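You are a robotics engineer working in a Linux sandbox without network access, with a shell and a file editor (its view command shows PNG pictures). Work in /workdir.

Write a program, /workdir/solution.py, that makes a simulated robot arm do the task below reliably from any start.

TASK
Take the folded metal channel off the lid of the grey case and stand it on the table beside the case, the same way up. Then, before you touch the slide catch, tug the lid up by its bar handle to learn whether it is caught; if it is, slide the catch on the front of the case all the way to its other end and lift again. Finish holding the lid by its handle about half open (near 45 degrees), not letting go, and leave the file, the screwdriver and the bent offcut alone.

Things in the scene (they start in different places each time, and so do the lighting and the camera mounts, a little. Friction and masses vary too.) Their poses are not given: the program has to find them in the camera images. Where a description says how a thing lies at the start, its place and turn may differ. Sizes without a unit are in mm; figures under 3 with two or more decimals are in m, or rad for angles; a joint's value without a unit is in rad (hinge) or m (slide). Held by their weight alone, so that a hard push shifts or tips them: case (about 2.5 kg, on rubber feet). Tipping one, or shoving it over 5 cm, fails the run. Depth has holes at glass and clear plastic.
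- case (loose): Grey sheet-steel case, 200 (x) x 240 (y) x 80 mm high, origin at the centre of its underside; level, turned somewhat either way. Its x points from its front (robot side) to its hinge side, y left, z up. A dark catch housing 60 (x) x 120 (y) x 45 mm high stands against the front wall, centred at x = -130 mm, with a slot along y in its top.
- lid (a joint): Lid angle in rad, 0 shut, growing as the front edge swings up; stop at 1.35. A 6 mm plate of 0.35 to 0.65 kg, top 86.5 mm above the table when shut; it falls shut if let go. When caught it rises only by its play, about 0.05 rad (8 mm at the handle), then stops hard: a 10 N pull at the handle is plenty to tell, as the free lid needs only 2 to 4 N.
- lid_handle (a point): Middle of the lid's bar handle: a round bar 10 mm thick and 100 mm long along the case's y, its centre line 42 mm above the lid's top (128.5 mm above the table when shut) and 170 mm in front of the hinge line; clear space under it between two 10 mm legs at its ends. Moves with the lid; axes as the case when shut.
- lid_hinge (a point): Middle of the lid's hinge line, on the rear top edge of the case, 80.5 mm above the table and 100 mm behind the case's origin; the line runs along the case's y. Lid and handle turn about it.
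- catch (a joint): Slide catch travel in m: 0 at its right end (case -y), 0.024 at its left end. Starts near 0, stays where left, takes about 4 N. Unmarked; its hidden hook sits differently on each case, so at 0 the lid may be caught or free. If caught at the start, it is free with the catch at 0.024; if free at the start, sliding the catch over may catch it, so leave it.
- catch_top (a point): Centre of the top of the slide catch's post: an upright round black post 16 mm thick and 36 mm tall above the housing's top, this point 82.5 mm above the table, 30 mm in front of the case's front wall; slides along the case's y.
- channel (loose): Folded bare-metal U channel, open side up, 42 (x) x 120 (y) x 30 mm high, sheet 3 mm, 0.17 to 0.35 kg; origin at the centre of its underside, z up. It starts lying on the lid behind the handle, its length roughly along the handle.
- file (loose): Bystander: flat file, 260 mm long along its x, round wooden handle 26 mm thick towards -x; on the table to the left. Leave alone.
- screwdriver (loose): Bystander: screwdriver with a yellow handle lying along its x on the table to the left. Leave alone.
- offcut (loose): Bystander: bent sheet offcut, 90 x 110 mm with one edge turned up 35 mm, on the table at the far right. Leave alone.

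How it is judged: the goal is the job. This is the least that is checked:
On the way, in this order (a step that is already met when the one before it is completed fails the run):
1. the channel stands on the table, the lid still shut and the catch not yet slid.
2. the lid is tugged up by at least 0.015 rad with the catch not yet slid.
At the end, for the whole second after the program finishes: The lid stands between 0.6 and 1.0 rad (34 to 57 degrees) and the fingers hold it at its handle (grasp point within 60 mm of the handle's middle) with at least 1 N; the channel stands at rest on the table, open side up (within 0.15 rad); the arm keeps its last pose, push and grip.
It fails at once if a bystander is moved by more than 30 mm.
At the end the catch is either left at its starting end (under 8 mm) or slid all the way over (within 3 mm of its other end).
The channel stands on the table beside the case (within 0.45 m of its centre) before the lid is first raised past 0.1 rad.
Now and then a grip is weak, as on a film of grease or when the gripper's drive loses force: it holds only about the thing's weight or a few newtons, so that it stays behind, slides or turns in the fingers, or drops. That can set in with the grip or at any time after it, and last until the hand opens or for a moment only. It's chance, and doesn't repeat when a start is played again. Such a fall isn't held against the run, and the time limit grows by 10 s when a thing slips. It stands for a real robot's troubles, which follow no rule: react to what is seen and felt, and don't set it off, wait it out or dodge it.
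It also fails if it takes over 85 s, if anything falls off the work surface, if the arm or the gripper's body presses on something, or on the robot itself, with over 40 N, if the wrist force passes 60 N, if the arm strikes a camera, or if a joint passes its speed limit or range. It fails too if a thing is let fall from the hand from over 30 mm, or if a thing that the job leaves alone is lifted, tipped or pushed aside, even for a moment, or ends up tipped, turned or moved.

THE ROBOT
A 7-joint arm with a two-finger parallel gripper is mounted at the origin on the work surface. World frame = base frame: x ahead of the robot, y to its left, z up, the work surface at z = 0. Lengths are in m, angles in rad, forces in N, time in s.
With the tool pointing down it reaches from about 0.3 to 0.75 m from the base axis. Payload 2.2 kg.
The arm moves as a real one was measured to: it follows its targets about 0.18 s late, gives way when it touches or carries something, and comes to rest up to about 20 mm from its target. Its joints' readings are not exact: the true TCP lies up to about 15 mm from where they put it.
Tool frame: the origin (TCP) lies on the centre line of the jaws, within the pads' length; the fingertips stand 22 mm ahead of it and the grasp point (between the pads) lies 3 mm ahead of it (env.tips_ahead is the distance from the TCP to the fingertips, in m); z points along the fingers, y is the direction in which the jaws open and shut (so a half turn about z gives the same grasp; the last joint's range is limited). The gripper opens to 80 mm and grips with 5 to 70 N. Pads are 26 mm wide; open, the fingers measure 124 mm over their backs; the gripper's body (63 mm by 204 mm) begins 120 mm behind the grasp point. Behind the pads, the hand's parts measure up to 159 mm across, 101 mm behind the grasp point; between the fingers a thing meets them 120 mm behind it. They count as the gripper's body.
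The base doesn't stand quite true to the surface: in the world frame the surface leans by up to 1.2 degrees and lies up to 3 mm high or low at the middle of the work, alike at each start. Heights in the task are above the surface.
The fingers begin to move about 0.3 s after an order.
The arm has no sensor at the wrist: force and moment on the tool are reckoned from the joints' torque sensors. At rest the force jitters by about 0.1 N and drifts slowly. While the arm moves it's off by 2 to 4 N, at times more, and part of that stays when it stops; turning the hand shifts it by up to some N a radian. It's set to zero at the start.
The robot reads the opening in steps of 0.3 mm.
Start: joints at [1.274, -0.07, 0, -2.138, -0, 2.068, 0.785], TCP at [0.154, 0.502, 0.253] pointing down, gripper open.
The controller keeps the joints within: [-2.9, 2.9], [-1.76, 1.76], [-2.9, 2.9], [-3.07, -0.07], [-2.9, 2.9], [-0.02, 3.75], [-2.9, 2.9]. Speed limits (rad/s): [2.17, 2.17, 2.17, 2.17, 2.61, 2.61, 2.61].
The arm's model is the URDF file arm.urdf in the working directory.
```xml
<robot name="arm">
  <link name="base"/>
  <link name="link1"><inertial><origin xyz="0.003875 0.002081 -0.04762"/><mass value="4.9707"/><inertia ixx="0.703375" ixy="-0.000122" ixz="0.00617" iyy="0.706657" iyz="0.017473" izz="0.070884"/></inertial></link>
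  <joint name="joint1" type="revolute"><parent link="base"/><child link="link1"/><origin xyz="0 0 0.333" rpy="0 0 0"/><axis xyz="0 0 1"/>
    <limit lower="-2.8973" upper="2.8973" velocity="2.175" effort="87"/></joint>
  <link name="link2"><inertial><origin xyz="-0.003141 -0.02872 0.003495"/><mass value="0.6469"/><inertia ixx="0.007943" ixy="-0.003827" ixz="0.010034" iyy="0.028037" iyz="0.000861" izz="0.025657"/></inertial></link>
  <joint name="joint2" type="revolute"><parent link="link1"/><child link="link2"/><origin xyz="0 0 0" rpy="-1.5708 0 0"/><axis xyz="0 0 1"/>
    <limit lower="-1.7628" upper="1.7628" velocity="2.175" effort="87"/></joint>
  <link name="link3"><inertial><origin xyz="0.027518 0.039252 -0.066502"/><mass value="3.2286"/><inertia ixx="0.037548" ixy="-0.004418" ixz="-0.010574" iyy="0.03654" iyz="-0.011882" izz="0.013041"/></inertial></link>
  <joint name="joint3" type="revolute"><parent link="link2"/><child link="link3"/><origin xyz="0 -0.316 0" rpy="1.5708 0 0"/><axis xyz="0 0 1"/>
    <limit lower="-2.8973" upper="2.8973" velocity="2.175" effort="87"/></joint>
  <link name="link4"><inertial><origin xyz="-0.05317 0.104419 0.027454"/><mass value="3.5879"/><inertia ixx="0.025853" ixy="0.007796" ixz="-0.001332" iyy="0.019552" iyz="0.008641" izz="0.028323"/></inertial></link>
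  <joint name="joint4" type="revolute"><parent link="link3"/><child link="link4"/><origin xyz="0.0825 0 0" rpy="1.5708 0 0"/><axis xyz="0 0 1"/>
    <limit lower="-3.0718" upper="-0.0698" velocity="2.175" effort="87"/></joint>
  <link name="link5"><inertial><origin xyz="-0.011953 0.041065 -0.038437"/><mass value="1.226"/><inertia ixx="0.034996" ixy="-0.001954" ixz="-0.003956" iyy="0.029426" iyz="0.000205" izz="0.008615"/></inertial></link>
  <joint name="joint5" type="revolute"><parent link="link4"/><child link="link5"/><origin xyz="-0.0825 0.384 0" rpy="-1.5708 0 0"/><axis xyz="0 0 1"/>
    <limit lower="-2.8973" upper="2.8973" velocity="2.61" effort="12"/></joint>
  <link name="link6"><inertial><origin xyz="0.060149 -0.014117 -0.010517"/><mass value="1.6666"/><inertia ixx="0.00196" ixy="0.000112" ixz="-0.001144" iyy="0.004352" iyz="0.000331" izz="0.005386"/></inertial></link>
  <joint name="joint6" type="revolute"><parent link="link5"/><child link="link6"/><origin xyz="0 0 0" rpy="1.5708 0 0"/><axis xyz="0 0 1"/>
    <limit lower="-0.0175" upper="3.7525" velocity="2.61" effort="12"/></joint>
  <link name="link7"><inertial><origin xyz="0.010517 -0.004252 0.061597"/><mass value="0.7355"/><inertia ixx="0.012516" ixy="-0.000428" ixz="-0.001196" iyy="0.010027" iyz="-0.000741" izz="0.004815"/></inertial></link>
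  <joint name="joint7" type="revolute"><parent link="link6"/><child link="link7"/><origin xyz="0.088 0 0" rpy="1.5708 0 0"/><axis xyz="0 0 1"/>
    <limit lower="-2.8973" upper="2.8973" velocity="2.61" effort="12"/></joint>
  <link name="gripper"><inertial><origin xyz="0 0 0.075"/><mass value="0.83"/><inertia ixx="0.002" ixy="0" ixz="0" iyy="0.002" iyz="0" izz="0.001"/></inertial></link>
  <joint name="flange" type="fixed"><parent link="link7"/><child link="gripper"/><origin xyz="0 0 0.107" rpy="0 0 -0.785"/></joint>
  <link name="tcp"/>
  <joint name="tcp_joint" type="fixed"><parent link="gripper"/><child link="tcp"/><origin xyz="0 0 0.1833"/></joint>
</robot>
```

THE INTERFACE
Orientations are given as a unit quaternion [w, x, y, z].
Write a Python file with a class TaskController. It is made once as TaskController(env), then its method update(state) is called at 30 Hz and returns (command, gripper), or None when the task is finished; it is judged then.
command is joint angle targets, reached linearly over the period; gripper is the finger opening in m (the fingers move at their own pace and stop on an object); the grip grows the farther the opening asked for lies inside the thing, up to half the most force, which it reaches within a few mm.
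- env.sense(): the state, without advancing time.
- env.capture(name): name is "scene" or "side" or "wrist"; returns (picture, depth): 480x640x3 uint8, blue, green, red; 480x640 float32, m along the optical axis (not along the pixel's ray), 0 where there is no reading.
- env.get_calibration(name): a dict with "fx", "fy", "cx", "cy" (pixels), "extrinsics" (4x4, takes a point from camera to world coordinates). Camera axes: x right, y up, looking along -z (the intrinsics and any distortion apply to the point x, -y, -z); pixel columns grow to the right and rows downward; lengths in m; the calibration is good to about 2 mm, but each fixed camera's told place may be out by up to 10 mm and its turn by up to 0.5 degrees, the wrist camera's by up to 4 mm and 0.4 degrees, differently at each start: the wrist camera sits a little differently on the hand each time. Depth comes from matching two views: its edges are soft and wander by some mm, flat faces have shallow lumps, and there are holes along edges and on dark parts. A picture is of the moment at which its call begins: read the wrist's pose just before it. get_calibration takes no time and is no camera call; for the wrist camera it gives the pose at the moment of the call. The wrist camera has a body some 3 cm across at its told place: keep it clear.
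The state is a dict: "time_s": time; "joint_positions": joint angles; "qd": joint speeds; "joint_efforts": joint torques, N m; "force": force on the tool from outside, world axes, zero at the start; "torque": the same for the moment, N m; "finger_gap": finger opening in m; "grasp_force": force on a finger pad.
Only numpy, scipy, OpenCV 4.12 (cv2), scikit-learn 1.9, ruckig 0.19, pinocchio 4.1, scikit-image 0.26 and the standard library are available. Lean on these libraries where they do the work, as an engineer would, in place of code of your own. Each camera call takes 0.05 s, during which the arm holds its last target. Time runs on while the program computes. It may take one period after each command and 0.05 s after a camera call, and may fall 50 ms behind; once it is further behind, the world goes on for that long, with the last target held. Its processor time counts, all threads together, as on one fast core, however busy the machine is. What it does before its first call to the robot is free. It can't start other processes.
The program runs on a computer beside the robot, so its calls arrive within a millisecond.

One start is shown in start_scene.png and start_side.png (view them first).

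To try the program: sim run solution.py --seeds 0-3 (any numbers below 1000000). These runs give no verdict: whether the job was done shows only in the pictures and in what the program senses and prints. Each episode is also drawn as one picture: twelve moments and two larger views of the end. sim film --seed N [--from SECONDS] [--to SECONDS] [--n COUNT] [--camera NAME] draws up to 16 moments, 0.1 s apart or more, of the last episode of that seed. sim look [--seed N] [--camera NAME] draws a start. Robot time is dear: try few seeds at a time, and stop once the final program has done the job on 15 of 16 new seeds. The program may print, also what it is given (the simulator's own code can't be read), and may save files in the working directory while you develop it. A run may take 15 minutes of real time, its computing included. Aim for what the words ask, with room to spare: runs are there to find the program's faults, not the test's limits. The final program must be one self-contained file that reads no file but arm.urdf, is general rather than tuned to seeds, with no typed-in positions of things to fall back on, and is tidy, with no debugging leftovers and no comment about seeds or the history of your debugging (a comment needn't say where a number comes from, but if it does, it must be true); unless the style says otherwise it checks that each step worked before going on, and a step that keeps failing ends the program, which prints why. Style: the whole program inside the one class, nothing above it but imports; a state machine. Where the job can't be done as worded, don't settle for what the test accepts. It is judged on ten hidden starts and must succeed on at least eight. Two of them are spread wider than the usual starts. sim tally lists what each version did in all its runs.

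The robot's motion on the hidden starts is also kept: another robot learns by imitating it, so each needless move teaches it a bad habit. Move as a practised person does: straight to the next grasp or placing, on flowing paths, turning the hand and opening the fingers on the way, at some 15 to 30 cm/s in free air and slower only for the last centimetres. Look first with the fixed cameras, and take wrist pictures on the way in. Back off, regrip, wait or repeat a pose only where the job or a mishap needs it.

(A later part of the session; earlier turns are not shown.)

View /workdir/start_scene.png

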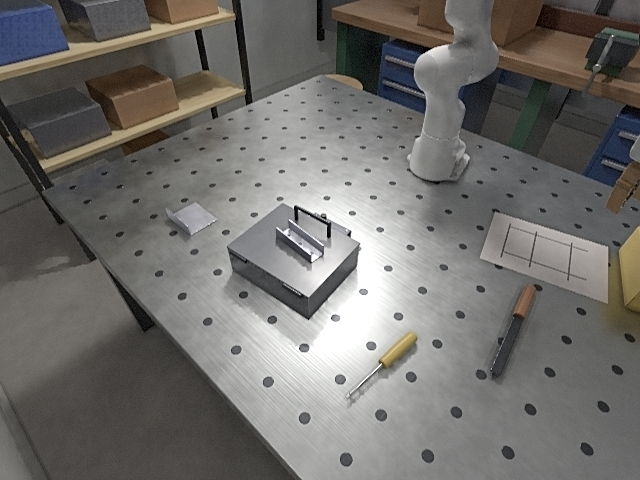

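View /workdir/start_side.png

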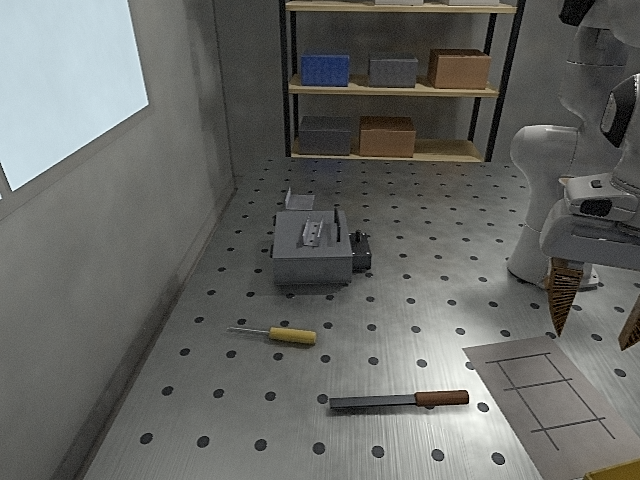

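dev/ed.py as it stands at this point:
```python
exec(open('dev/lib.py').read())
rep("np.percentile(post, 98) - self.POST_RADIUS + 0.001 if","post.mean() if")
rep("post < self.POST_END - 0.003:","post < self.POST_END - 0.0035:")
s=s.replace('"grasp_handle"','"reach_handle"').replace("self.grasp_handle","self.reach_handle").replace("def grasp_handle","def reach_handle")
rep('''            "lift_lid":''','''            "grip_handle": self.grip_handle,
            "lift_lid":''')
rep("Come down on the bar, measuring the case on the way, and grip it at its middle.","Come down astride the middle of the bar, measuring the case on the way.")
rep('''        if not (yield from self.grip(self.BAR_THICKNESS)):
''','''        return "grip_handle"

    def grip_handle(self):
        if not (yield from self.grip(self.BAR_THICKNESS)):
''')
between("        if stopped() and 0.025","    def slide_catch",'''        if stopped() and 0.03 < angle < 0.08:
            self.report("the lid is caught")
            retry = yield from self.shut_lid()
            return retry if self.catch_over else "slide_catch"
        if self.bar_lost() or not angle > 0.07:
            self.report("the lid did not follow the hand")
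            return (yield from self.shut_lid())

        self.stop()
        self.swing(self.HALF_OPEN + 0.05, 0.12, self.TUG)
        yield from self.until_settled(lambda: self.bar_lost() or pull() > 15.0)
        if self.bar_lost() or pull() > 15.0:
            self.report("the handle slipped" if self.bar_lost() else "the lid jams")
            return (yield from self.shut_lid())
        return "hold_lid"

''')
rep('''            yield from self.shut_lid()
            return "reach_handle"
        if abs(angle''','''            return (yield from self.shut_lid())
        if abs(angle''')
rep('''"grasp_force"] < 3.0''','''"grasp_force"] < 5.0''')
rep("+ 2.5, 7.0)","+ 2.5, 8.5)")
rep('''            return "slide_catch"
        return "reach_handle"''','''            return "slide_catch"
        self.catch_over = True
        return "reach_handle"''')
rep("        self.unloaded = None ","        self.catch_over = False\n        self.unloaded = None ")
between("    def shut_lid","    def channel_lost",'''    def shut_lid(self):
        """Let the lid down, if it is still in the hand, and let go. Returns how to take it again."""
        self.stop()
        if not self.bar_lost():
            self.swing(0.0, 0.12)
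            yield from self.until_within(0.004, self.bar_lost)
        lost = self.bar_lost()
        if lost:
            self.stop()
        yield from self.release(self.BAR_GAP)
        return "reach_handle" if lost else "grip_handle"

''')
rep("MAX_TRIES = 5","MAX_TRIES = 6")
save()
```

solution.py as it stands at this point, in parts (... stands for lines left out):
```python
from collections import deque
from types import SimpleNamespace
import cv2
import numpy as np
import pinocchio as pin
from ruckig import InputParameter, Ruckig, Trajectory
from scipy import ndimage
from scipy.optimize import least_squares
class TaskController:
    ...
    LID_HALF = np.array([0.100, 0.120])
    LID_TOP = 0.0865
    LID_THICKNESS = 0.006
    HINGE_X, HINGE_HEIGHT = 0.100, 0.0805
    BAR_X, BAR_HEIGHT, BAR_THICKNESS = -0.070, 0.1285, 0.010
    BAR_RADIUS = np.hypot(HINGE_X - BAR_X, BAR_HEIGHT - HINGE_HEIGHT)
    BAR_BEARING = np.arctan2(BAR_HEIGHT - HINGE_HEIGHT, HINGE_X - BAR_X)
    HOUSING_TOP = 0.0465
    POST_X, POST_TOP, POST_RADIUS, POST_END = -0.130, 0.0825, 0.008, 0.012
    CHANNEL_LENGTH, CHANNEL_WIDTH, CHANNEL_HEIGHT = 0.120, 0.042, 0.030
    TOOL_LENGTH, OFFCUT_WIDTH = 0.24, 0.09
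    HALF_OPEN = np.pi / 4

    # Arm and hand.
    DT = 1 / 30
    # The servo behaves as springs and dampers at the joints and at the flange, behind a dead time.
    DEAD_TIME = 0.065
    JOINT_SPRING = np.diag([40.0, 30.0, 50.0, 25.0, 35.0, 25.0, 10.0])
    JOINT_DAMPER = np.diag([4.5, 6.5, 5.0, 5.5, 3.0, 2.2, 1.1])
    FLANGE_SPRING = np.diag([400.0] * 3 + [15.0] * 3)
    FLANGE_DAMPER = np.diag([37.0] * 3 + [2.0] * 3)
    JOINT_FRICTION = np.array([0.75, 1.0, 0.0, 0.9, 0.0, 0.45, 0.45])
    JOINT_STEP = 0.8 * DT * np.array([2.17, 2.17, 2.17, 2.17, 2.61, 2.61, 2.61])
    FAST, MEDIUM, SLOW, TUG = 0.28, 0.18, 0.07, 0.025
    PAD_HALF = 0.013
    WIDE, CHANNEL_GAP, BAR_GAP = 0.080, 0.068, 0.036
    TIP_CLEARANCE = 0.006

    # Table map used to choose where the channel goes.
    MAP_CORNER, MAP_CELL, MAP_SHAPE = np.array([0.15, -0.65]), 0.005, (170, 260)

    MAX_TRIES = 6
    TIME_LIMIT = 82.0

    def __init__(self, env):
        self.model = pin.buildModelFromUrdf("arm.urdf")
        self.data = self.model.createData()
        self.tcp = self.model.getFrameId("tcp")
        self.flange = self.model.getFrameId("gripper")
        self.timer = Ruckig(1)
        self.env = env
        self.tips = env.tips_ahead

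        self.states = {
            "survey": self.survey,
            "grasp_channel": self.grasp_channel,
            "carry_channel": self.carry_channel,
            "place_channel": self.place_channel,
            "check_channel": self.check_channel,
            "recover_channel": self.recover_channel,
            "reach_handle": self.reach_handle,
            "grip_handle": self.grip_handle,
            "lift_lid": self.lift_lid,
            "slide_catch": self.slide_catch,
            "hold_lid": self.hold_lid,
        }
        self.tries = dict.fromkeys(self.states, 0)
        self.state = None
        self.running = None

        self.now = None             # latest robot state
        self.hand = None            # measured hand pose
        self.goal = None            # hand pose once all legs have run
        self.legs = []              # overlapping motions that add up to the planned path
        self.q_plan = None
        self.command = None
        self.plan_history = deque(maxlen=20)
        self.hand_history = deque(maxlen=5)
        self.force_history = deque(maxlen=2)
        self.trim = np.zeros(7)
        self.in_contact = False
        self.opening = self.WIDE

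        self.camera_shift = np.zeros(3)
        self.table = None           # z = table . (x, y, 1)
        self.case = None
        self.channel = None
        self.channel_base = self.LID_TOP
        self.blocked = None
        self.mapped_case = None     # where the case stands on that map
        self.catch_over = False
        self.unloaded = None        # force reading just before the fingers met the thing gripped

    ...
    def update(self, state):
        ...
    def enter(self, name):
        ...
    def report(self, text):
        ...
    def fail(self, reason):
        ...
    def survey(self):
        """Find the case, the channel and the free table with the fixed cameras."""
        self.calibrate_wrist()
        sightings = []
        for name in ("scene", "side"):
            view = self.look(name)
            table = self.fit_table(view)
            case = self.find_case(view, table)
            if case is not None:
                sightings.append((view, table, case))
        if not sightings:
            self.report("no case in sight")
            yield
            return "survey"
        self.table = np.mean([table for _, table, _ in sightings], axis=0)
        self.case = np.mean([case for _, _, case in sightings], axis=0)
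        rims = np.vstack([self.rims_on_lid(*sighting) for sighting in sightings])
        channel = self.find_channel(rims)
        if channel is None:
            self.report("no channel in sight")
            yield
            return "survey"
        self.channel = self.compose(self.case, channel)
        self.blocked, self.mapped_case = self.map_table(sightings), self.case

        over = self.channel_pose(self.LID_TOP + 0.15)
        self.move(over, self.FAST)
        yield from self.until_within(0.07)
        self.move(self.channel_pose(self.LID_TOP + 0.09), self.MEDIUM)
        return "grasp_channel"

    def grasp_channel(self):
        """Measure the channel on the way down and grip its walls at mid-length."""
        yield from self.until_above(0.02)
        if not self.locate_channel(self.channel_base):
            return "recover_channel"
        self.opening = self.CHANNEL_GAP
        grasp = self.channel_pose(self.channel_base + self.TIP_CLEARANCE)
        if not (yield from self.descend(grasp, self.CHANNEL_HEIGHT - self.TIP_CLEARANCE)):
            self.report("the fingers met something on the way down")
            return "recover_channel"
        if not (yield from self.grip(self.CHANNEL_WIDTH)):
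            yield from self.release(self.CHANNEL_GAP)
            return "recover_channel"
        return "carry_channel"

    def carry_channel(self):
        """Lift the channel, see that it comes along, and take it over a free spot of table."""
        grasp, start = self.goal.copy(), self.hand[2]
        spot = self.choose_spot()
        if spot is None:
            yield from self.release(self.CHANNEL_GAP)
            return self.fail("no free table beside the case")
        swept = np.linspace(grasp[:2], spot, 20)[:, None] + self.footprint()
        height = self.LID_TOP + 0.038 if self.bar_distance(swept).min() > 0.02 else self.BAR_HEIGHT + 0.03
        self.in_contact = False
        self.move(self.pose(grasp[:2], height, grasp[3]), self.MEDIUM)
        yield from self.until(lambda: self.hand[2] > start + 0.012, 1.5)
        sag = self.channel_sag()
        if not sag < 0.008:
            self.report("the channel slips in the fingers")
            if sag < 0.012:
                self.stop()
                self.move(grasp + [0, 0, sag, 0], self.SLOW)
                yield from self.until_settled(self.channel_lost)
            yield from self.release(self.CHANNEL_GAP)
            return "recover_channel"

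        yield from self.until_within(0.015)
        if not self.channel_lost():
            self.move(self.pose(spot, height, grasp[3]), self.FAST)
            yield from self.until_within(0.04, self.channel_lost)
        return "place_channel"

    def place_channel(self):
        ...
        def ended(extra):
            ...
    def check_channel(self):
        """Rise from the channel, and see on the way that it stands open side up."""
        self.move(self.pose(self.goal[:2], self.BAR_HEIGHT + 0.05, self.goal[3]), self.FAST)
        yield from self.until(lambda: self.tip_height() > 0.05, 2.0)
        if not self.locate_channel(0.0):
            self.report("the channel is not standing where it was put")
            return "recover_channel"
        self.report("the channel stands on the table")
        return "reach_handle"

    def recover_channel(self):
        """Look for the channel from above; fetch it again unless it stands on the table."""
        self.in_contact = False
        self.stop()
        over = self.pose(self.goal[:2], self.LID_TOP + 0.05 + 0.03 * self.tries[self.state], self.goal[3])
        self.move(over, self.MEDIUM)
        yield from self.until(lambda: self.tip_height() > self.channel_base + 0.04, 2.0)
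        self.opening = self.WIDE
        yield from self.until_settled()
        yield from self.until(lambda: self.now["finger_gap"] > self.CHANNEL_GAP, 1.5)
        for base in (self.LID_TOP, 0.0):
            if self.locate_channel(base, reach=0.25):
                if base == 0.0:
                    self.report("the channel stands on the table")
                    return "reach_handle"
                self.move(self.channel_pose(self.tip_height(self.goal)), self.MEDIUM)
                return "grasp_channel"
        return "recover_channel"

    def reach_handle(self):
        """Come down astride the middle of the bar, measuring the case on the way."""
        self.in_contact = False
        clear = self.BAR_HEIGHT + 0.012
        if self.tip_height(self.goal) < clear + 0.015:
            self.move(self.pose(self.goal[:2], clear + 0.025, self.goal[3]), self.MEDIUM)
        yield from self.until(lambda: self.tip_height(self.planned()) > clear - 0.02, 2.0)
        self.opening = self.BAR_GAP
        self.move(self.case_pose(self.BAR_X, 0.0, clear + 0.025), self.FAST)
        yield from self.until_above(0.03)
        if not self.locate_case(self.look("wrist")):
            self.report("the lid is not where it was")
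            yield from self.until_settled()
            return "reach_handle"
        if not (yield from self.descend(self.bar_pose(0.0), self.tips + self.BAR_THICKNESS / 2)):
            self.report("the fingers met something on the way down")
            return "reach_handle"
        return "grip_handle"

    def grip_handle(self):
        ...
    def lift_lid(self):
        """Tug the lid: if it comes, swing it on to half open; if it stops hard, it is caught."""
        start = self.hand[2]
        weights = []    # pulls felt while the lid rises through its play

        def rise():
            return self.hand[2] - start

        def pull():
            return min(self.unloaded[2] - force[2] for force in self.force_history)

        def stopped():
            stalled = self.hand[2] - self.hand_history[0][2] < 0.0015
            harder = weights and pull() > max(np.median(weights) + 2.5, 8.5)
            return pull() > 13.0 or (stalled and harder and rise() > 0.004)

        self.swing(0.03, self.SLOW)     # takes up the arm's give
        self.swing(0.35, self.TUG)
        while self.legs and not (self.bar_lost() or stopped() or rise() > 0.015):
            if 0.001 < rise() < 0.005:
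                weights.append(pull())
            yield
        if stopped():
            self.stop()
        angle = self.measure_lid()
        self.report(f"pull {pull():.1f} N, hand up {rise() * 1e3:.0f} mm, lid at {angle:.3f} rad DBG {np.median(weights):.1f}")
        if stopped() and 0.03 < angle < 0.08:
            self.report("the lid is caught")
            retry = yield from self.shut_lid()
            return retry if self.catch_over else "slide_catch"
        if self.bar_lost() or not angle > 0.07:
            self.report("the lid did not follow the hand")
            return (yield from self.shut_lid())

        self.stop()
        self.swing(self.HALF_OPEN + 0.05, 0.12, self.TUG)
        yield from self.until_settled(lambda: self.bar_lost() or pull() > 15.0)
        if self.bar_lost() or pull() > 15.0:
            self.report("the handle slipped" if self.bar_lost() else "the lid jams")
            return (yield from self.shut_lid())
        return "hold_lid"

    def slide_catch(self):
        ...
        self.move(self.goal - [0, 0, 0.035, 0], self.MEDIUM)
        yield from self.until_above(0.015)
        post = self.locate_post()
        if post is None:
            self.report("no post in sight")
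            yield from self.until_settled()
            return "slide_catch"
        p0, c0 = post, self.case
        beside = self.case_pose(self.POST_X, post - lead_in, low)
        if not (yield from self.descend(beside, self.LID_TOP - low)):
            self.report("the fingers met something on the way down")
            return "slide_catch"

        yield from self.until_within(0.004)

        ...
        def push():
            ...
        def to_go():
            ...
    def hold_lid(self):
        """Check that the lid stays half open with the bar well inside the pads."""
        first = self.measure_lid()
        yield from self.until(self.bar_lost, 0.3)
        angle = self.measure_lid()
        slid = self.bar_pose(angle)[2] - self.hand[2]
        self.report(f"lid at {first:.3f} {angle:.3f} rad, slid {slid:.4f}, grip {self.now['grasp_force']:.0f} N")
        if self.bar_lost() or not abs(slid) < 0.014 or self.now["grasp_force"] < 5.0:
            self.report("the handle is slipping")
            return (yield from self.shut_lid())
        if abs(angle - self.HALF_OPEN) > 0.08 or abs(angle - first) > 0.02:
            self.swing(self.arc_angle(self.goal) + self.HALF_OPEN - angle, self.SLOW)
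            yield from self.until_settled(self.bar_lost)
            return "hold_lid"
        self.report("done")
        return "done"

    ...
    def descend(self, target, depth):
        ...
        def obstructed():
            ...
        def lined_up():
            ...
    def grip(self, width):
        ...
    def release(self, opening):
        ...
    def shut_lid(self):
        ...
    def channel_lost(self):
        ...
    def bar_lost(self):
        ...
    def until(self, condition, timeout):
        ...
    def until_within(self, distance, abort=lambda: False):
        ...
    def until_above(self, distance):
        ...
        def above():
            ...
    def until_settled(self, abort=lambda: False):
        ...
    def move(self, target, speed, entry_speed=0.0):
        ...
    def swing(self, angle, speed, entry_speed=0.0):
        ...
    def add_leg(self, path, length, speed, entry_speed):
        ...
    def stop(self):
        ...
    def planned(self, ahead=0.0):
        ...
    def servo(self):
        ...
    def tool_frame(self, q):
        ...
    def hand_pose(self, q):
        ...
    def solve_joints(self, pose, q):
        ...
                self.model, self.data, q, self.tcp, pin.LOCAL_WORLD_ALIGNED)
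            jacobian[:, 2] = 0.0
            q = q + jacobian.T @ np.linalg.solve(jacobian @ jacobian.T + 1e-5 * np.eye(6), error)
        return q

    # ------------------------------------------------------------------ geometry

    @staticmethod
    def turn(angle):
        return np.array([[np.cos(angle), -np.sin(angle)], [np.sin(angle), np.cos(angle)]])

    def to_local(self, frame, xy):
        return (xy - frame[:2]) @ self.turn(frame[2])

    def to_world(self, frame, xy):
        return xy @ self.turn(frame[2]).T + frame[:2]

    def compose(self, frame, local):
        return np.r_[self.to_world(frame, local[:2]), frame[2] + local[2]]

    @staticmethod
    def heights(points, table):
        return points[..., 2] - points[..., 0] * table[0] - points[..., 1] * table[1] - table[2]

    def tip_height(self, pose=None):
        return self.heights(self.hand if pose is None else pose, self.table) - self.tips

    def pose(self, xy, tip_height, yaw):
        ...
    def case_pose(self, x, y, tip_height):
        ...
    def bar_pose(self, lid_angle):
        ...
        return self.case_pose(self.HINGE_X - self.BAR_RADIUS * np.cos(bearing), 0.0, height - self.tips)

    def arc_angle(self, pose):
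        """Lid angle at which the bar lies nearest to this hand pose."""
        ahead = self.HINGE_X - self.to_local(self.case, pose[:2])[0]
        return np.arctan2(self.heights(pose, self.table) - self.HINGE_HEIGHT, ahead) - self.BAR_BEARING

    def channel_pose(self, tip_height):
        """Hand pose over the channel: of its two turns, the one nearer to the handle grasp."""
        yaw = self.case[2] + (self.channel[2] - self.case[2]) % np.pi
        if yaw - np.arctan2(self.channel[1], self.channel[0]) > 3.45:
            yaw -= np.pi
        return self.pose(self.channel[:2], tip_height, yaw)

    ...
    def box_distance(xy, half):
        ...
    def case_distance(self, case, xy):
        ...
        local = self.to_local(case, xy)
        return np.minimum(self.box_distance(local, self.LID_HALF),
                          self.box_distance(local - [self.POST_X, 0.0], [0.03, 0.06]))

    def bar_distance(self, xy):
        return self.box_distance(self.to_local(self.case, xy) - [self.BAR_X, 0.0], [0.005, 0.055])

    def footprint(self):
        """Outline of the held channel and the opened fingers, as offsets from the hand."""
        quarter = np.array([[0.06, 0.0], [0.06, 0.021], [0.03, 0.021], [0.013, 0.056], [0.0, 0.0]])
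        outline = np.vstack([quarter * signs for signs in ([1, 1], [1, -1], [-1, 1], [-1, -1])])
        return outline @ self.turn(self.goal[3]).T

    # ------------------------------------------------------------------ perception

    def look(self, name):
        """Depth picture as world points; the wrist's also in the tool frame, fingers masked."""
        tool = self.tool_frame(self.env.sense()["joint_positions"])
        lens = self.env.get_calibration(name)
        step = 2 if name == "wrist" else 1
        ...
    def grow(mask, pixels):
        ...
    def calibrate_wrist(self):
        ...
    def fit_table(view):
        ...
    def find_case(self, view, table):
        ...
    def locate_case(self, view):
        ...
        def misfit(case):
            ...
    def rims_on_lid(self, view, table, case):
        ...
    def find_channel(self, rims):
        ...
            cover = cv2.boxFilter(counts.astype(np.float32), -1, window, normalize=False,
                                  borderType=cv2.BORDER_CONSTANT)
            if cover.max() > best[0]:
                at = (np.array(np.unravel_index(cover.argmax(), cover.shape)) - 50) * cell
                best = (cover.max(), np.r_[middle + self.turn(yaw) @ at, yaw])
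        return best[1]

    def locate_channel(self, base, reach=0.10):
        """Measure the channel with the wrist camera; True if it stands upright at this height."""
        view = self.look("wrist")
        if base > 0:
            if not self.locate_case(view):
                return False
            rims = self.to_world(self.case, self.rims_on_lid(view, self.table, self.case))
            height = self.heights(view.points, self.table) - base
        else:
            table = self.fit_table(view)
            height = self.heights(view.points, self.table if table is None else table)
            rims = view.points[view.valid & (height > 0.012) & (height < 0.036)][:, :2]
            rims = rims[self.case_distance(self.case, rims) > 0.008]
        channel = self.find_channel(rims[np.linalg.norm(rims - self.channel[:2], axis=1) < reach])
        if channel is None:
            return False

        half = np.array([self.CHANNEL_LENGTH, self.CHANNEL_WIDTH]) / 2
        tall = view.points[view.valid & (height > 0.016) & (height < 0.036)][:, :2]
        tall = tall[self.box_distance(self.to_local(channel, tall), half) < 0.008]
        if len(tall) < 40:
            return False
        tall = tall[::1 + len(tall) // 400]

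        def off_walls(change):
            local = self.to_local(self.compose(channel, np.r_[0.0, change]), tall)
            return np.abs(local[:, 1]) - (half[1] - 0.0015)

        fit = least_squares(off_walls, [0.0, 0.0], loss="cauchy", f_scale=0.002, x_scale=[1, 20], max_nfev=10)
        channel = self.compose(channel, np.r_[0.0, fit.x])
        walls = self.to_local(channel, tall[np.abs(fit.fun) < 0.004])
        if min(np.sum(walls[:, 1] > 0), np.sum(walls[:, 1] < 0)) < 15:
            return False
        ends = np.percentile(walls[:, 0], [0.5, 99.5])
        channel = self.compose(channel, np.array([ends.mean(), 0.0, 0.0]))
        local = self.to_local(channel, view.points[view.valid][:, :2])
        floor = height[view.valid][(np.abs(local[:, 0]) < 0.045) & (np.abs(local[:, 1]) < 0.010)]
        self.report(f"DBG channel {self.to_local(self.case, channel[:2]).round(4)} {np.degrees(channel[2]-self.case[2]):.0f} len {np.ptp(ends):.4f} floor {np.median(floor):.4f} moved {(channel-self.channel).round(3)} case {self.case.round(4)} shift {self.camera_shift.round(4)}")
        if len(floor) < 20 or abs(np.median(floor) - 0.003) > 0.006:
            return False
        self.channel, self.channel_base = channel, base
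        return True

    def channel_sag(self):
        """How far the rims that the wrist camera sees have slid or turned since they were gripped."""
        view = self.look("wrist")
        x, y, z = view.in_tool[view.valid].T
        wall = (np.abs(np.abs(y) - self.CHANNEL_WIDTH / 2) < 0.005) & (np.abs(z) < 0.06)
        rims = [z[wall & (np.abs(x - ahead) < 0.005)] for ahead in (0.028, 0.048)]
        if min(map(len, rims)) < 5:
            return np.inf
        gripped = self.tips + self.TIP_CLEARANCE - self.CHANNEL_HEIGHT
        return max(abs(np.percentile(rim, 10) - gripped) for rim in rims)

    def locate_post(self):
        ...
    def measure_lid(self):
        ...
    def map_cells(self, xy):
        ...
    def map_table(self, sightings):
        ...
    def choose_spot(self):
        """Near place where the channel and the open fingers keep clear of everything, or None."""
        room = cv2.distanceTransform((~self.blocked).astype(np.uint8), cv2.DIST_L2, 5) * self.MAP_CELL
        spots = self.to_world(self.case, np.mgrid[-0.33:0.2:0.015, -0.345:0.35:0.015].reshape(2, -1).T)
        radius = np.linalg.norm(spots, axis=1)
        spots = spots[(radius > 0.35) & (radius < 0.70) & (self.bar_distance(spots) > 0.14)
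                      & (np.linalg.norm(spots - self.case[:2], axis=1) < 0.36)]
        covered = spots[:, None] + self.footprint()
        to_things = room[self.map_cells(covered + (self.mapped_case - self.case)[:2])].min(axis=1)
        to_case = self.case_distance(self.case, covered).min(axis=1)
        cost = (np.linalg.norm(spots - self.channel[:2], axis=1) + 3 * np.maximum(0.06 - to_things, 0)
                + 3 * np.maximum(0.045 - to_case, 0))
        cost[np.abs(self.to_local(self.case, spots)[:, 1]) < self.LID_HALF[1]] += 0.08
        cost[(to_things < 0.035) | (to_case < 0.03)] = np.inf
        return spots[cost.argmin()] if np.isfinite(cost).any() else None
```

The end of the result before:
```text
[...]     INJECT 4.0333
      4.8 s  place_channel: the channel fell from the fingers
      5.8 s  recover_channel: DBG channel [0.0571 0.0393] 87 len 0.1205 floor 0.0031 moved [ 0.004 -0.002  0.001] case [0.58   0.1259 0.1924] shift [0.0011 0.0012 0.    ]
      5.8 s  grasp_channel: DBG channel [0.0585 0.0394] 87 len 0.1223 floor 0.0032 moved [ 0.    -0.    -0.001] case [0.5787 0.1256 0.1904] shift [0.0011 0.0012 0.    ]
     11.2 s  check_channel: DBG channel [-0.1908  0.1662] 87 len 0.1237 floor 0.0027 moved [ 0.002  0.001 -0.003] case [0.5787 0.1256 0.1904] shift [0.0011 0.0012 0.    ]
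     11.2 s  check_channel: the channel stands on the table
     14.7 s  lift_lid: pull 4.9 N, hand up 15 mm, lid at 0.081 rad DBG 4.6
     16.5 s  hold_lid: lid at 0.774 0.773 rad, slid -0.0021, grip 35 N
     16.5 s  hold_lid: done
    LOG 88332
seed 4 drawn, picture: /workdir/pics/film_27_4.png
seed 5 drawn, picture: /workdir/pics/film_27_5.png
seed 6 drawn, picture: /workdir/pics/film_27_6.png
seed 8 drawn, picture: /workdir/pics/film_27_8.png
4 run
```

```bash
cd /workdir; cat > dev/inj.py <<'E'

_B2=TaskController
class TaskController(_B2):
    t0=None
    def enter(s,name):
        super().enter('done' if name=='reach_handle' else name)
    def update(s,st):
        r=super().update(st)
        if r is None: return r
        if s.t0 is None and s.state in('carry_channel','place_channel') and s.case_distance(s.case,s.planned(.22)[:2])>EDGE: s.t0=st['time_s'];print('INJECT',s.t0)
        if s.t0 and st['time_s']-s.t0<.2: return r[0],.05
        return r
EDGE=-0.012
E
cat solution.py dev/tail.py dev/inj.py > dev/t.py; sim run dev/t.py --seeds 2,3,4,5,7,8 | grep -v peaks;  python - <<'E'
import cv2,glob,numpy as np,os
f=sorted(glob.glob('/workdir/pics/film_*'),key=os.path.getmtime)[-6:];print(f)
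o=[cv2.resize(cv2.imread(x)[675:],None,fx=.7,fy=.7) for x in f]
cv2.imwrite('/workdir/pics/a.png',np.hstack([np.vstack(o[:3]),np.vstack(o[3:])]))
E
```

View /workdir/pics/a.png

```text
seed 2: ran (12.58 s)
  printed:
      2.8 s  grasp_channel: DBG channel [0.0045 0.0122] 28 len 0.1221 floor 0.0035 moved [ 0.007 -0.015  0.076] case [ 0.6025 -0.0152  0.0885] shift [ 0.0031 -0.0009  0.    ]
    INJECT 5.1833
      6.0 s  place_channel: the channel fell from the fingers
      7.0 s  recover_channel: DBG channel [-0.0692  0.2376] 47 len 0.1198 floor 0.0298 moved [-0.048  0.026  0.283] case [ 0.5996 -0.0046  0.0424] shift [ 0.0031 -0.0009  0.    ]
      7.8 s  recover_channel: DBG channel [-0.0638  0.2432] 44 len 0.1170 floor 0.0299 moved [-0.048  0.027  0.261] case [ 0.602  -0.0071  0.0723] shift [ 0.0031 -0.0009  0.    ]
      8.7 s  recover_channel: DBG channel [-0.0657  0.2417] 45 len 0.1172 floor 0.0300 moved [-0.048  0.025  0.276] case [ 0.6015 -0.0079  0.0627] shift [ 0.0031 -0.0009  0.    ]
      9.5 s  recover_channel: DBG channel [-0.0661  0.2425] 44 len 0.1215 floor 0.0299 moved [-0.048  0.025  0.261] case [ 0.6034 -0.0088  0.0694] shift [ 0.0031 -0.0009  0.    ]
     10.3 s  recover_channel: DBG channel [-0.0634  0.2458] 44 len 0.1199 floor 0.0301 moved [-0.046  0.026  0.275] case [ 0.6054 -0.0102  0.0827] shift [ 0.0031 -0.0009  0.    ]
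     11.2 s  recover_channel: DBG channel [-0.0607  0.2466] 45 len 0.1141 floor 0.0300 moved [-0.046  0.026  0.289] case [ 0.6029 -0.0109  0.0797] shift [ 0.0031 -0.0009  0.    ]
     11.2 s  recover_channel: giving up, recover_channel did not work in 6 tries
    LOG 56032
seed 3: ran (9.25 s)
  printed:
      3.2 s  grasp_channel: DBG channel [0.0381 0.0089] 100 len 0.1223 floor 0.0030 moved [ 0.005 -0.007  0.056] case [ 0.5554 -0.1588 -0.0092] shift [-0.0002 -0.0004  0.    ]
    INJECT 5.5833
      6.4 s  place_channel: the channel fell from the fingers
      7.8 s  recover_channel: DBG channel [0.0351 0.1861] 90 len 0.1281 floor 0.0029 moved [-0.01  -0.037 -0.172] case [ 0.5554 -0.1588 -0.0092] shift [-0.0002 -0.0004  0.    ]
      7.8 s  recover_channel: the channel stands on the table
    LOG 12636
seed 4: ran (12.88 s)
  printed:
      2.9 s  grasp_channel: DBG channel [0.0399 0.0378] 117 len 0.1222 floor 0.0033 moved [ 0.012 -0.     0.059] case [ 0.6451  0.0415 -0.2036] shift [-0.001  -0.0003  0.    ]
    INJECT 5.45
      6.2 s  place_channel: the channel fell from the fingers
      7.3 s  recover_channel: DBG channel [-0.1241  0.2907] -13 len 0.0886 floor 0.0173 moved [ 0.133  0.156 -2.267] case [ 0.6451  0.0415 -0.2036] shift [-0.001  -0.0003  0.    ]
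     10.6 s  recover_channel: DBG channel [-0.3407  0.2731] -5 len 0.0934 floor 0.0165 moved [-0.086  0.186 -2.126] case [ 0.6433  0.0461 -0.1992] shift [-0.001  -0.0003  0.    ]
     11.5 s  recover_channel: giving up, recover_channel did not work in 6 tries
    LOG 17645
seed 5: ran (8.65 s)
  printed:
      3.0 s  grasp_channel: DBG channel [0.0312 0.0263] 53 len 0.1203 floor 0.0034 moved [ 0.008  0.001 -0.032] case [ 0.6208 -0.0206 -0.3901] shift [-0.0026 -0.0014  0.    ]
    INJECT 5.4167
      6.2 s  place_channel: the channel fell from the fingers
      7.2 s  recover_channel: DBG channel [-0.1278  0.2943] 45 len 0.1212 floor 0.0057 moved [-0.045  0.11  -0.145] case [ 0.6224 -0.0126 -0.4026] shift [-0.0026 -0.0014  0.    ]
      7.2 s  recover_channel: the channel stands on the table
    LOG 60326
seed 7: ran (8.42 s)
  printed:
      2.8 s  grasp_channel: DBG channel [-0.0104  0.0284] 91 len 0.1224 floor 0.0028 moved [ 0.01  -0.008  0.015] case [ 0.6219  0.0024 -0.6598] shift [-0.0001  0.0008  0.    ]
    INJECT 5.1833
      6.0 s  place_channel: the channel fell from the fingers
      7.0 s  recover_channel: DBG channel [-0.1611 -0.2134] 121 len 0.1238 floor 0.0028 moved [-0.036 -0.097  0.541] case [ 0.6171  0.008  -0.6534] shift [-0.0001  0.0008  0.    ]
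      7.0 s  recover_channel: the channel stands on the table
    LOG 23182
seed 8: ran (12.55 s)
  printed:
      2.5 s  grasp_channel: DBG channel [0.0592 0.0398] 88 len 0.1224 floor 0.0032 moved [ 0.008  0.009 -0.043] case [0.5794 0.1248 0.1831] shift [0.0011 0.0012 0.    ]
    INJECT 5.1167
      5.9 s  place_channel: the channel fell from the fingers
      7.0 s  recover_channel: DBG channel [-0.1708  0.3372] 119 len 0.0853 floor 0.0189 moved [-0.015  0.177  0.548] case [0.5794 0.1248 0.1831] shift [0.0011 0.0012 0.    ]
      9.5 s  recover_channel: DBG channel [-0.1602  0.3371] 116 len 0.0901 floor 0.0152 moved [-0.009  0.182  0.494] case [0.5764 0.1299 0.1874] shift [0.0011 0.0012 0.    ]
     10.3 s  recover_channel: DBG channel [-0.1663  0.3349] 116 len 0.0898 floor 0.0170 moved [-0.013  0.179  0.49 ] case [0.5769 0.1291 0.1833] shift [0.0011 0.0012 0.    ]
     11.2 s  recover_channel: giving up, recover_channel did not work in 6 tries
    LOG 88332
seed 2 drawn, picture: /workdir/pics/film_33_2.png
seed 3 drawn, picture: /workdir/pics/film_33_3.png
seed 4 drawn, picture: /workdir/pics/film_33_4.png
seed 5 drawn, picture: /workdir/pics/film_33_5.png
seed 7 drawn, picture: /workdir/pics/film_33_7.png
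seed 8 drawn, picture: /workdir/pics/film_33_8.png
6 run
['/workdir/pics/film_33_2.png', '/workdir/pics/film_33_3.png', '/workdir/pics/film_33_4.png', '/workdir/pics/film_33_5.png', '/workdir/pics/film_33_7.png', '/workdir/pics/film_33_8.png']
```

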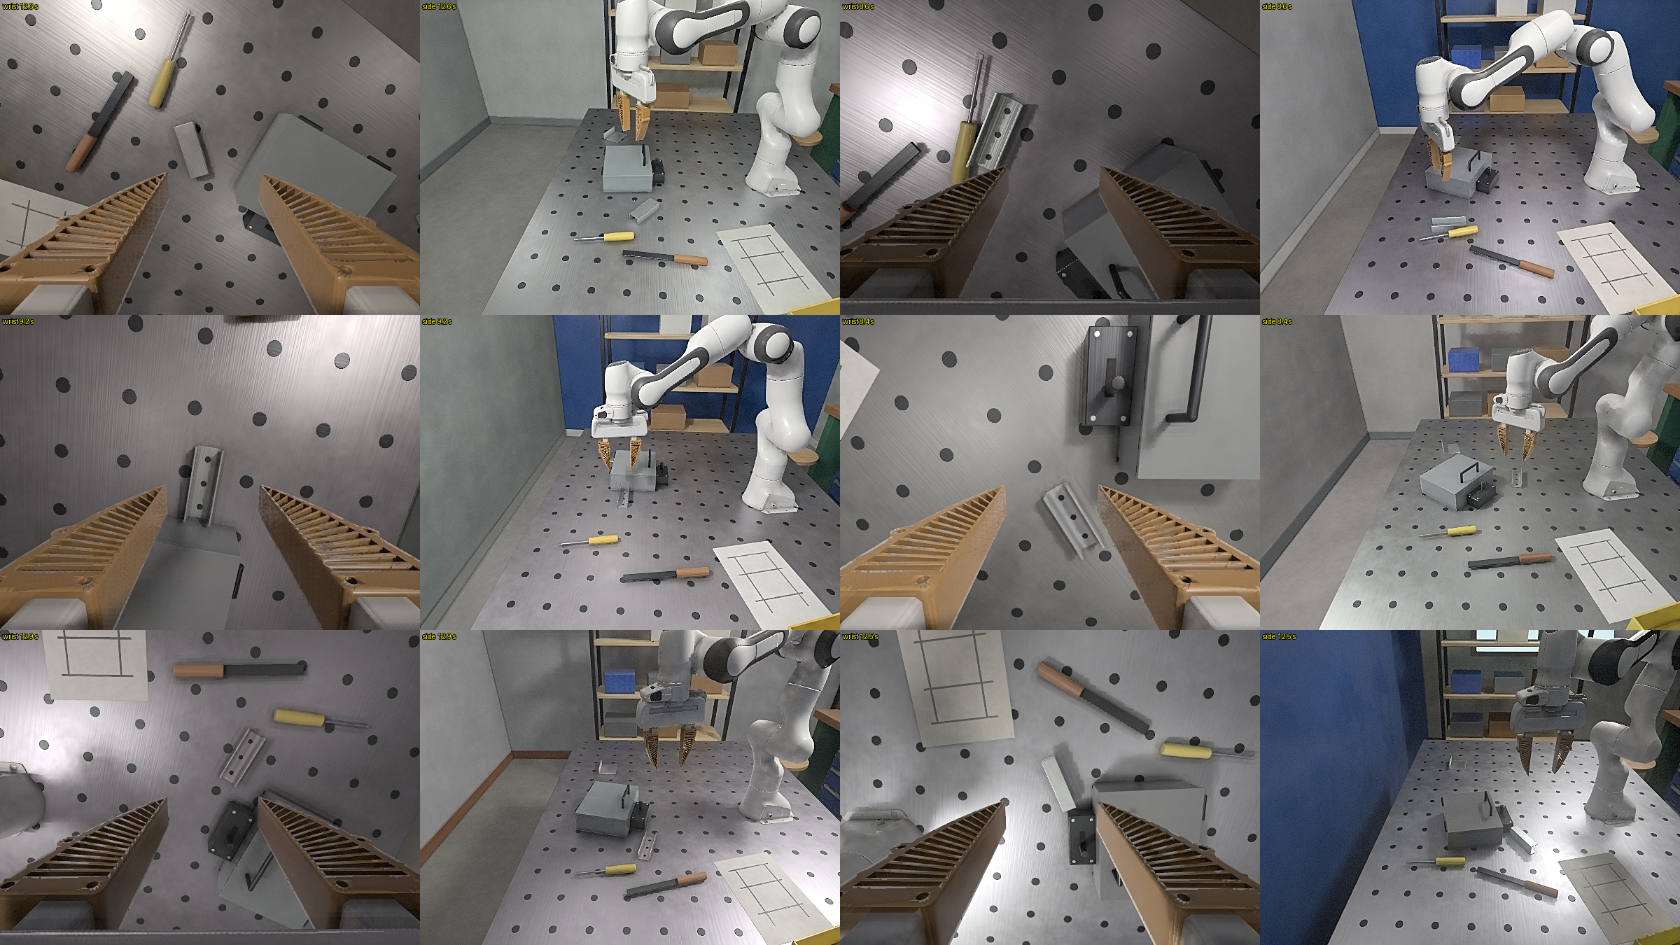

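```bash
cd /workdir; cat > dev/ed.py <<'E'
exec(open('dev/lib.py').read())
import re
s=re.sub(r'\n *self\.report\(f"DBG.*','',s)
rep(" DBG {np.median(weights):.1f}","")
rep("        p0, c0 = post, self.case\n","")
rep('f"lid at {first:.3f} {angle:.3f} rad, slid {slid:.4f}, grip {self.now[\'grasp_force\']:.0f} N"','f"lid at {angle:.2f} rad, grip {self.now[\'grasp_force\']:.0f} N"')
between("    def locate_channel","    def channel_sag",'''    def locate_channel(self, base, reach):
        """Measure the channel with the wrist camera; True if it stands upright at this height."""
        view = self.look("wrist")
        if base > 0 and not self.locate_case(view):
            return False
        table = self.table if base > 0 else self.fit_table(view)
        if table is None:
            return False
        height = self.heights(view.points, table) - base
        if base > 0:
            rims = self.to_world(self.case, self.rims_on_lid(view, table, self.case))
        else:
            rims = view.points[view.valid & (height > 0.018) & (height < 0.036)][:, :2]
            rims = rims[self.case_distance(self.case, rims) > 0.008]
        rims = rims[np.linalg.norm(rims - self.channel[:2], axis=1) < reach]
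        for _ in range(4):
            rough = self.find_channel(rims)
            if rough is None:
                break
            channel = self.fit_channel(rough, view.points[view.valid][:, :2], height[view.valid])
            if channel is not None:
                self.channel, self.channel_base = channel, base
                return True
            rims = rims[self.box_distance(self.to_local(rough, rims), self.CHANNEL_HALF) > 0.005]
        return False

    def fit_channel(self, channel, xy, height):
        """Refine a rough pose on the two walls; None unless the floor lies low between them."""
        tall = xy[(height > 0.016) & (height < 0.036)]
        tall = tall[self.box_distance(self.to_local(channel, tall), self.CHANNEL_HALF) < 0.008]
        if len(tall) < 40:
            return None
        tall = tall[::1 + len(tall) // 400]

        def off_walls(change):
            local = self.to_local(self.compose(channel, np.r_[0.0, change]), tall)
            return np.abs(local[:, 1]) - (self.CHANNEL_WIDTH - self.SHEET) / 2

        fit = least_squares(off_walls, [0.0, 0.0], loss="cauchy", f_scale=0.002,
                            x_scale=[1, 20], max_nfev=10)
        channel = self.compose(channel, np.r_[0.0, fit.x])
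        along, across = self.to_local(channel, tall[np.abs(fit.fun) < 0.004]).T
        if min(np.sum(across > 0), np.sum(across < 0)) < 15:
            return None
        channel = self.compose(channel, np.r_[np.percentile(along, [0.5, 99.5]).mean(), 0.0, 0.0])
        along, across = self.to_local(channel, xy).T
        floor = height[(np.abs(along) < 0.045) & (np.abs(across) < 0.010)]
        return channel if len(floor) > 20 and abs(np.median(floor) - self.SHEET) < 0.006 else None

''')
rep("CHANNEL_LENGTH, CHANNEL_WIDTH, CHANNEL_HEIGHT = 0.120, 0.042, 0.030\n","CHANNEL_LENGTH, CHANNEL_WIDTH, CHANNEL_HEIGHT, SHEET = 0.120, 0.042, 0.030, 0.003\n    CHANNEL_HALF = np.array([CHANNEL_LENGTH, CHANNEL_WIDTH]) / 2\n")
rep("self.locate_channel(self.channel_base)","self.locate_channel(self.channel_base, reach=0.10)")
rep("self.locate_channel(0.0)","self.locate_channel(0.0, reach=0.08)")
# drop handling: only the lid is ever picked from
between("    def grasp_channel","    def carry_channel",'''    def grasp_channel(self):
        """Measure the channel on the way down and grip its walls at mid-length."""
        yield from self.until_above(0.02)
        if not self.locate_channel(self.LID_TOP, reach=0.10):
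            self.report("the channel is not where it was seen")
            return "recover_channel"
        grasp = self.channel_pose(self.LID_TOP + self.TIP_CLEARANCE, self.goal[3])
        cramped = self.bar_distance(grasp[:2] + self.footprint(grasp[3])).min() < 0.005
        self.opening = self.NARROW_GAP if cramped else self.CHANNEL_GAP
        if not (yield from self.descend(grasp, self.CHANNEL_HEIGHT - self.TIP_CLEARANCE)):
            self.report("the fingers met something on the way down")
            return "recover_channel"
        if not (yield from self.grip(self.CHANNEL_WIDTH)):
            yield from self.release(self.NARROW_GAP)
            return "recover_channel"
        return "carry_channel"

''')
between("        swept =","        yield from self.until(lambda: self.hand[2] > start + 0.012",'''        swept = np.linspace(grasp[:2], spot, 20)[:, None] + self.footprint(grasp[3], fingers=False)
        crosses_bar = self.bar_distance(swept).min() < 0.025
        height = self.BAR_HEIGHT + 0.03 if crosses_bar else self.LID_TOP + 0.038
        self.in_contact = False
        x, y = self.to_local(self.case, swept[0]).T
        under_bar = self.BAR_X + self.BAR_THICKNESS - x[np.abs(y) < 0.065].min(initial=0.0)
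        if under_bar > 0:
            out = self.turn(self.case[2]) @ [under_bar + 0.004, 0.0]
            self.move(grasp + np.r_[out, 0.004, 0.0], self.SLOW)
            yield from self.until_within(0.002)
            grasp[:2] += out
        self.move(self.pose(grasp[:2], height, grasp[3]), self.MEDIUM)
''')
between("    def footprint","    # ------------------------------------------------------------------ perception",'''    def footprint(self, yaw, fingers=True):
        """Outline of the held channel, and of the opened fingers, as offsets from the hand."""
        quarter = self.CHANNEL_HALF * [[1, 0], [1, 1], [0.5, 1], [0, 1]]
        if fingers:
            quarter = np.vstack([quarter, [self.PAD_HALF, self.CHANNEL_GAP / 2 + self.FINGER_THICKNESS]])
        outline = np.vstack([quarter * signs for signs in ([1, 1], [1, -1], [-1, 1], [-1, -1])])
        return outline @ self.turn(yaw).T

''')
rep("spots[:, None] + self.footprint()","spots[:, None] + self.footprint(self.goal[3])")
rep("    PAD_HALF = 0.013\n","    PAD_HALF, FINGER_THICKNESS = 0.013, 0.022\n")
rep("WIDE, CHANNEL_GAP, BAR_GAP = 0.080, 0.068, 0.036","WIDE, CHANNEL_GAP, NARROW_GAP, BAR_GAP = 0.080, 0.064, 0.054, 0.036")
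between("    def channel_pose","    @staticmethod\n    def box_distance",'''    def channel_pose(self, tip_height, near_yaw):
        """Hand pose over the channel: of its two turns, the nearer that the last joint allows."""
        yaw = near_yaw + (self.channel[2] - near_yaw + np.pi / 2) % np.pi - np.pi / 2
        if yaw - np.arctan2(self.channel[1], self.channel[0]) > self.MAX_TWIST:
            yaw -= np.pi
        return self.pose(self.channel[:2], tip_height, yaw)

''')
rep("    TIP_CLEARANCE = 0.006\n","    TIP_CLEARANCE = 0.006\n    MAX_TWIST = 3.55\n")
rep('''        over = self.channel_pose(self.LID_TOP + 0.15)
        self.move(over, self.FAST)''','''        self.move(self.channel_pose(self.LID_TOP + 0.15, self.case[2] + np.pi / 2), self.FAST)''')
rep("self.move(self.channel_pose(self.LID_TOP + 0.09), self.MEDIUM)","self.move(self.goal - [0, 0, 0.06, 0], self.MEDIUM)")
between("        over = self.pose(self.goal[:2], self.LID_TOP + 0.05","    def reach_handle",'''        height = self.LID_TOP + 0.06 + 0.02 * self.tries[self.state]
        self.move(self.pose(self.goal[:2], height, self.goal[3]), self.MEDIUM)
        floor = self.LID_TOP if self.case_distance(self.case, self.hand[:2]) < 0.02 else 0.0
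        yield from self.until(lambda: self.tip_height() > floor + self.CHANNEL_HEIGHT + 0.02, 2.0)
        self.opening = self.WIDE
        yield from self.until_settled()
        yield from self.until(lambda: self.now["finger_gap"] > self.CHANNEL_GAP, 1.5)
        if self.locate_channel(0.0, reach=0.25):
            self.report("the channel stands on the table")
            return "reach_handle"
        if self.locate_channel(self.LID_TOP, reach=0.25):
            self.move(self.channel_pose(height, self.goal[3]), self.MEDIUM)
            return "grasp_channel"
        self.report("no upright channel in sight")
        return "recover_channel"

''')
rep("self.channel, self.channel_base = channel, base","self.channel = channel")
rep("        self.channel_base = self.LID_TOP\n","")
rep("yield from self.until_above(0.03)","yield from self.until_above(0.045)")
save()
E
python dev/ed.py
cat > dev/inj.py <<'E'

_B2=TaskController
class TaskController(_B2):
    ev={}
    def update(s,st):
        r=super().update(st)
        if r is None: return r
        t=st['time_s']
        if s.state=='lift_lid':
            n=s.tries['lift_lid']
            if n==1: return r[0],(.012 if t-s.ev.setdefault(1,t)<1.0 else 0)
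            if 2 not in s.ev and s.arc_angle(s.hand)>.12 and n>1: s.ev[2]=t;print('INJECT',t)
            if 2 in s.ev and t-s.ev[2]<.25: return r[0],.03
        return r
E
cat solution.py dev/tail.py dev/inj.py > dev/t.py; sim run dev/t.py --seeds 2,5
```

```text
seed 2: ran (25.12 s)
  peaks (forces smoothed over 0.04 s; joint_speed as a share of its limit): {'wrist_N': 13.36, 'joint_speed': 0.68}
  printed:
      7.8 s  check_channel: the channel stands on the table
     11.4 s  lift_lid: pull 3.5 N, hand up 15 mm, lid at 0.002 rad
     11.4 s  lift_lid: the lid did not follow the hand
     14.0 s  lift_lid: pull 17.0 N, hand up 9 mm, lid at 0.049 rad
     14.0 s  lift_lid: the lid is caught
     22.0 s  lift_lid: pull 5.4 N, hand up 15 mm, lid at 0.088 rad
    INJECT 22.2167
     23.8 s  hold_lid: lid at 0.73 rad, grip 35 N
     23.8 s  hold_lid: done
    LOG 56032
seed 5: ran (34.22 s)
  peaks (forces smoothed over 0.04 s; joint_speed as a share of its limit): {'wrist_N': 18.27, 'joint_speed': 0.45}
  printed:
      8.3 s  check_channel: the channel stands on the table
     11.8 s  lift_lid: pull 5.0 N, hand up 15 mm, lid at 0.003 rad
     11.8 s  lift_lid: the lid did not follow the hand
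     14.8 s  lift_lid: pull 9.7 N, hand up 16 mm, lid at 0.093 rad
    INJECT 14.8
     16.5 s  hold_lid: lid at 0.72 rad, grip 35 N
     16.5 s  hold_lid: the handle is slipping
     19.0 s  grip_handle: poor grip, 10 mm and 0 N
     22.1 s  lift_lid: pull 5.4 N, hand up 15 mm, lid at 0.089 rad
     23.8 s  hold_lid: lid at 0.69 rad, grip 35 N
     23.8 s  hold_lid: the handle is slipping
     26.2 s  grip_handle: poor grip, 10 mm and 0 N
     29.4 s  lift_lid: pull 5.5 N, hand up 16 mm, lid at 0.092 rad
     31.0 s  hold_lid: lid at 0.69 rad, grip 35 N
     31.0 s  hold_lid: the handle is slipping
     32.9 s  hold_lid: giving up, grip_handle did not work in 6 tries
    LOG 60326
seed 2 drawn, picture: /workdir/pics/film_35_2.png
seed 5 drawn, picture: /workdir/pics/film_35_5.png
2 run
```

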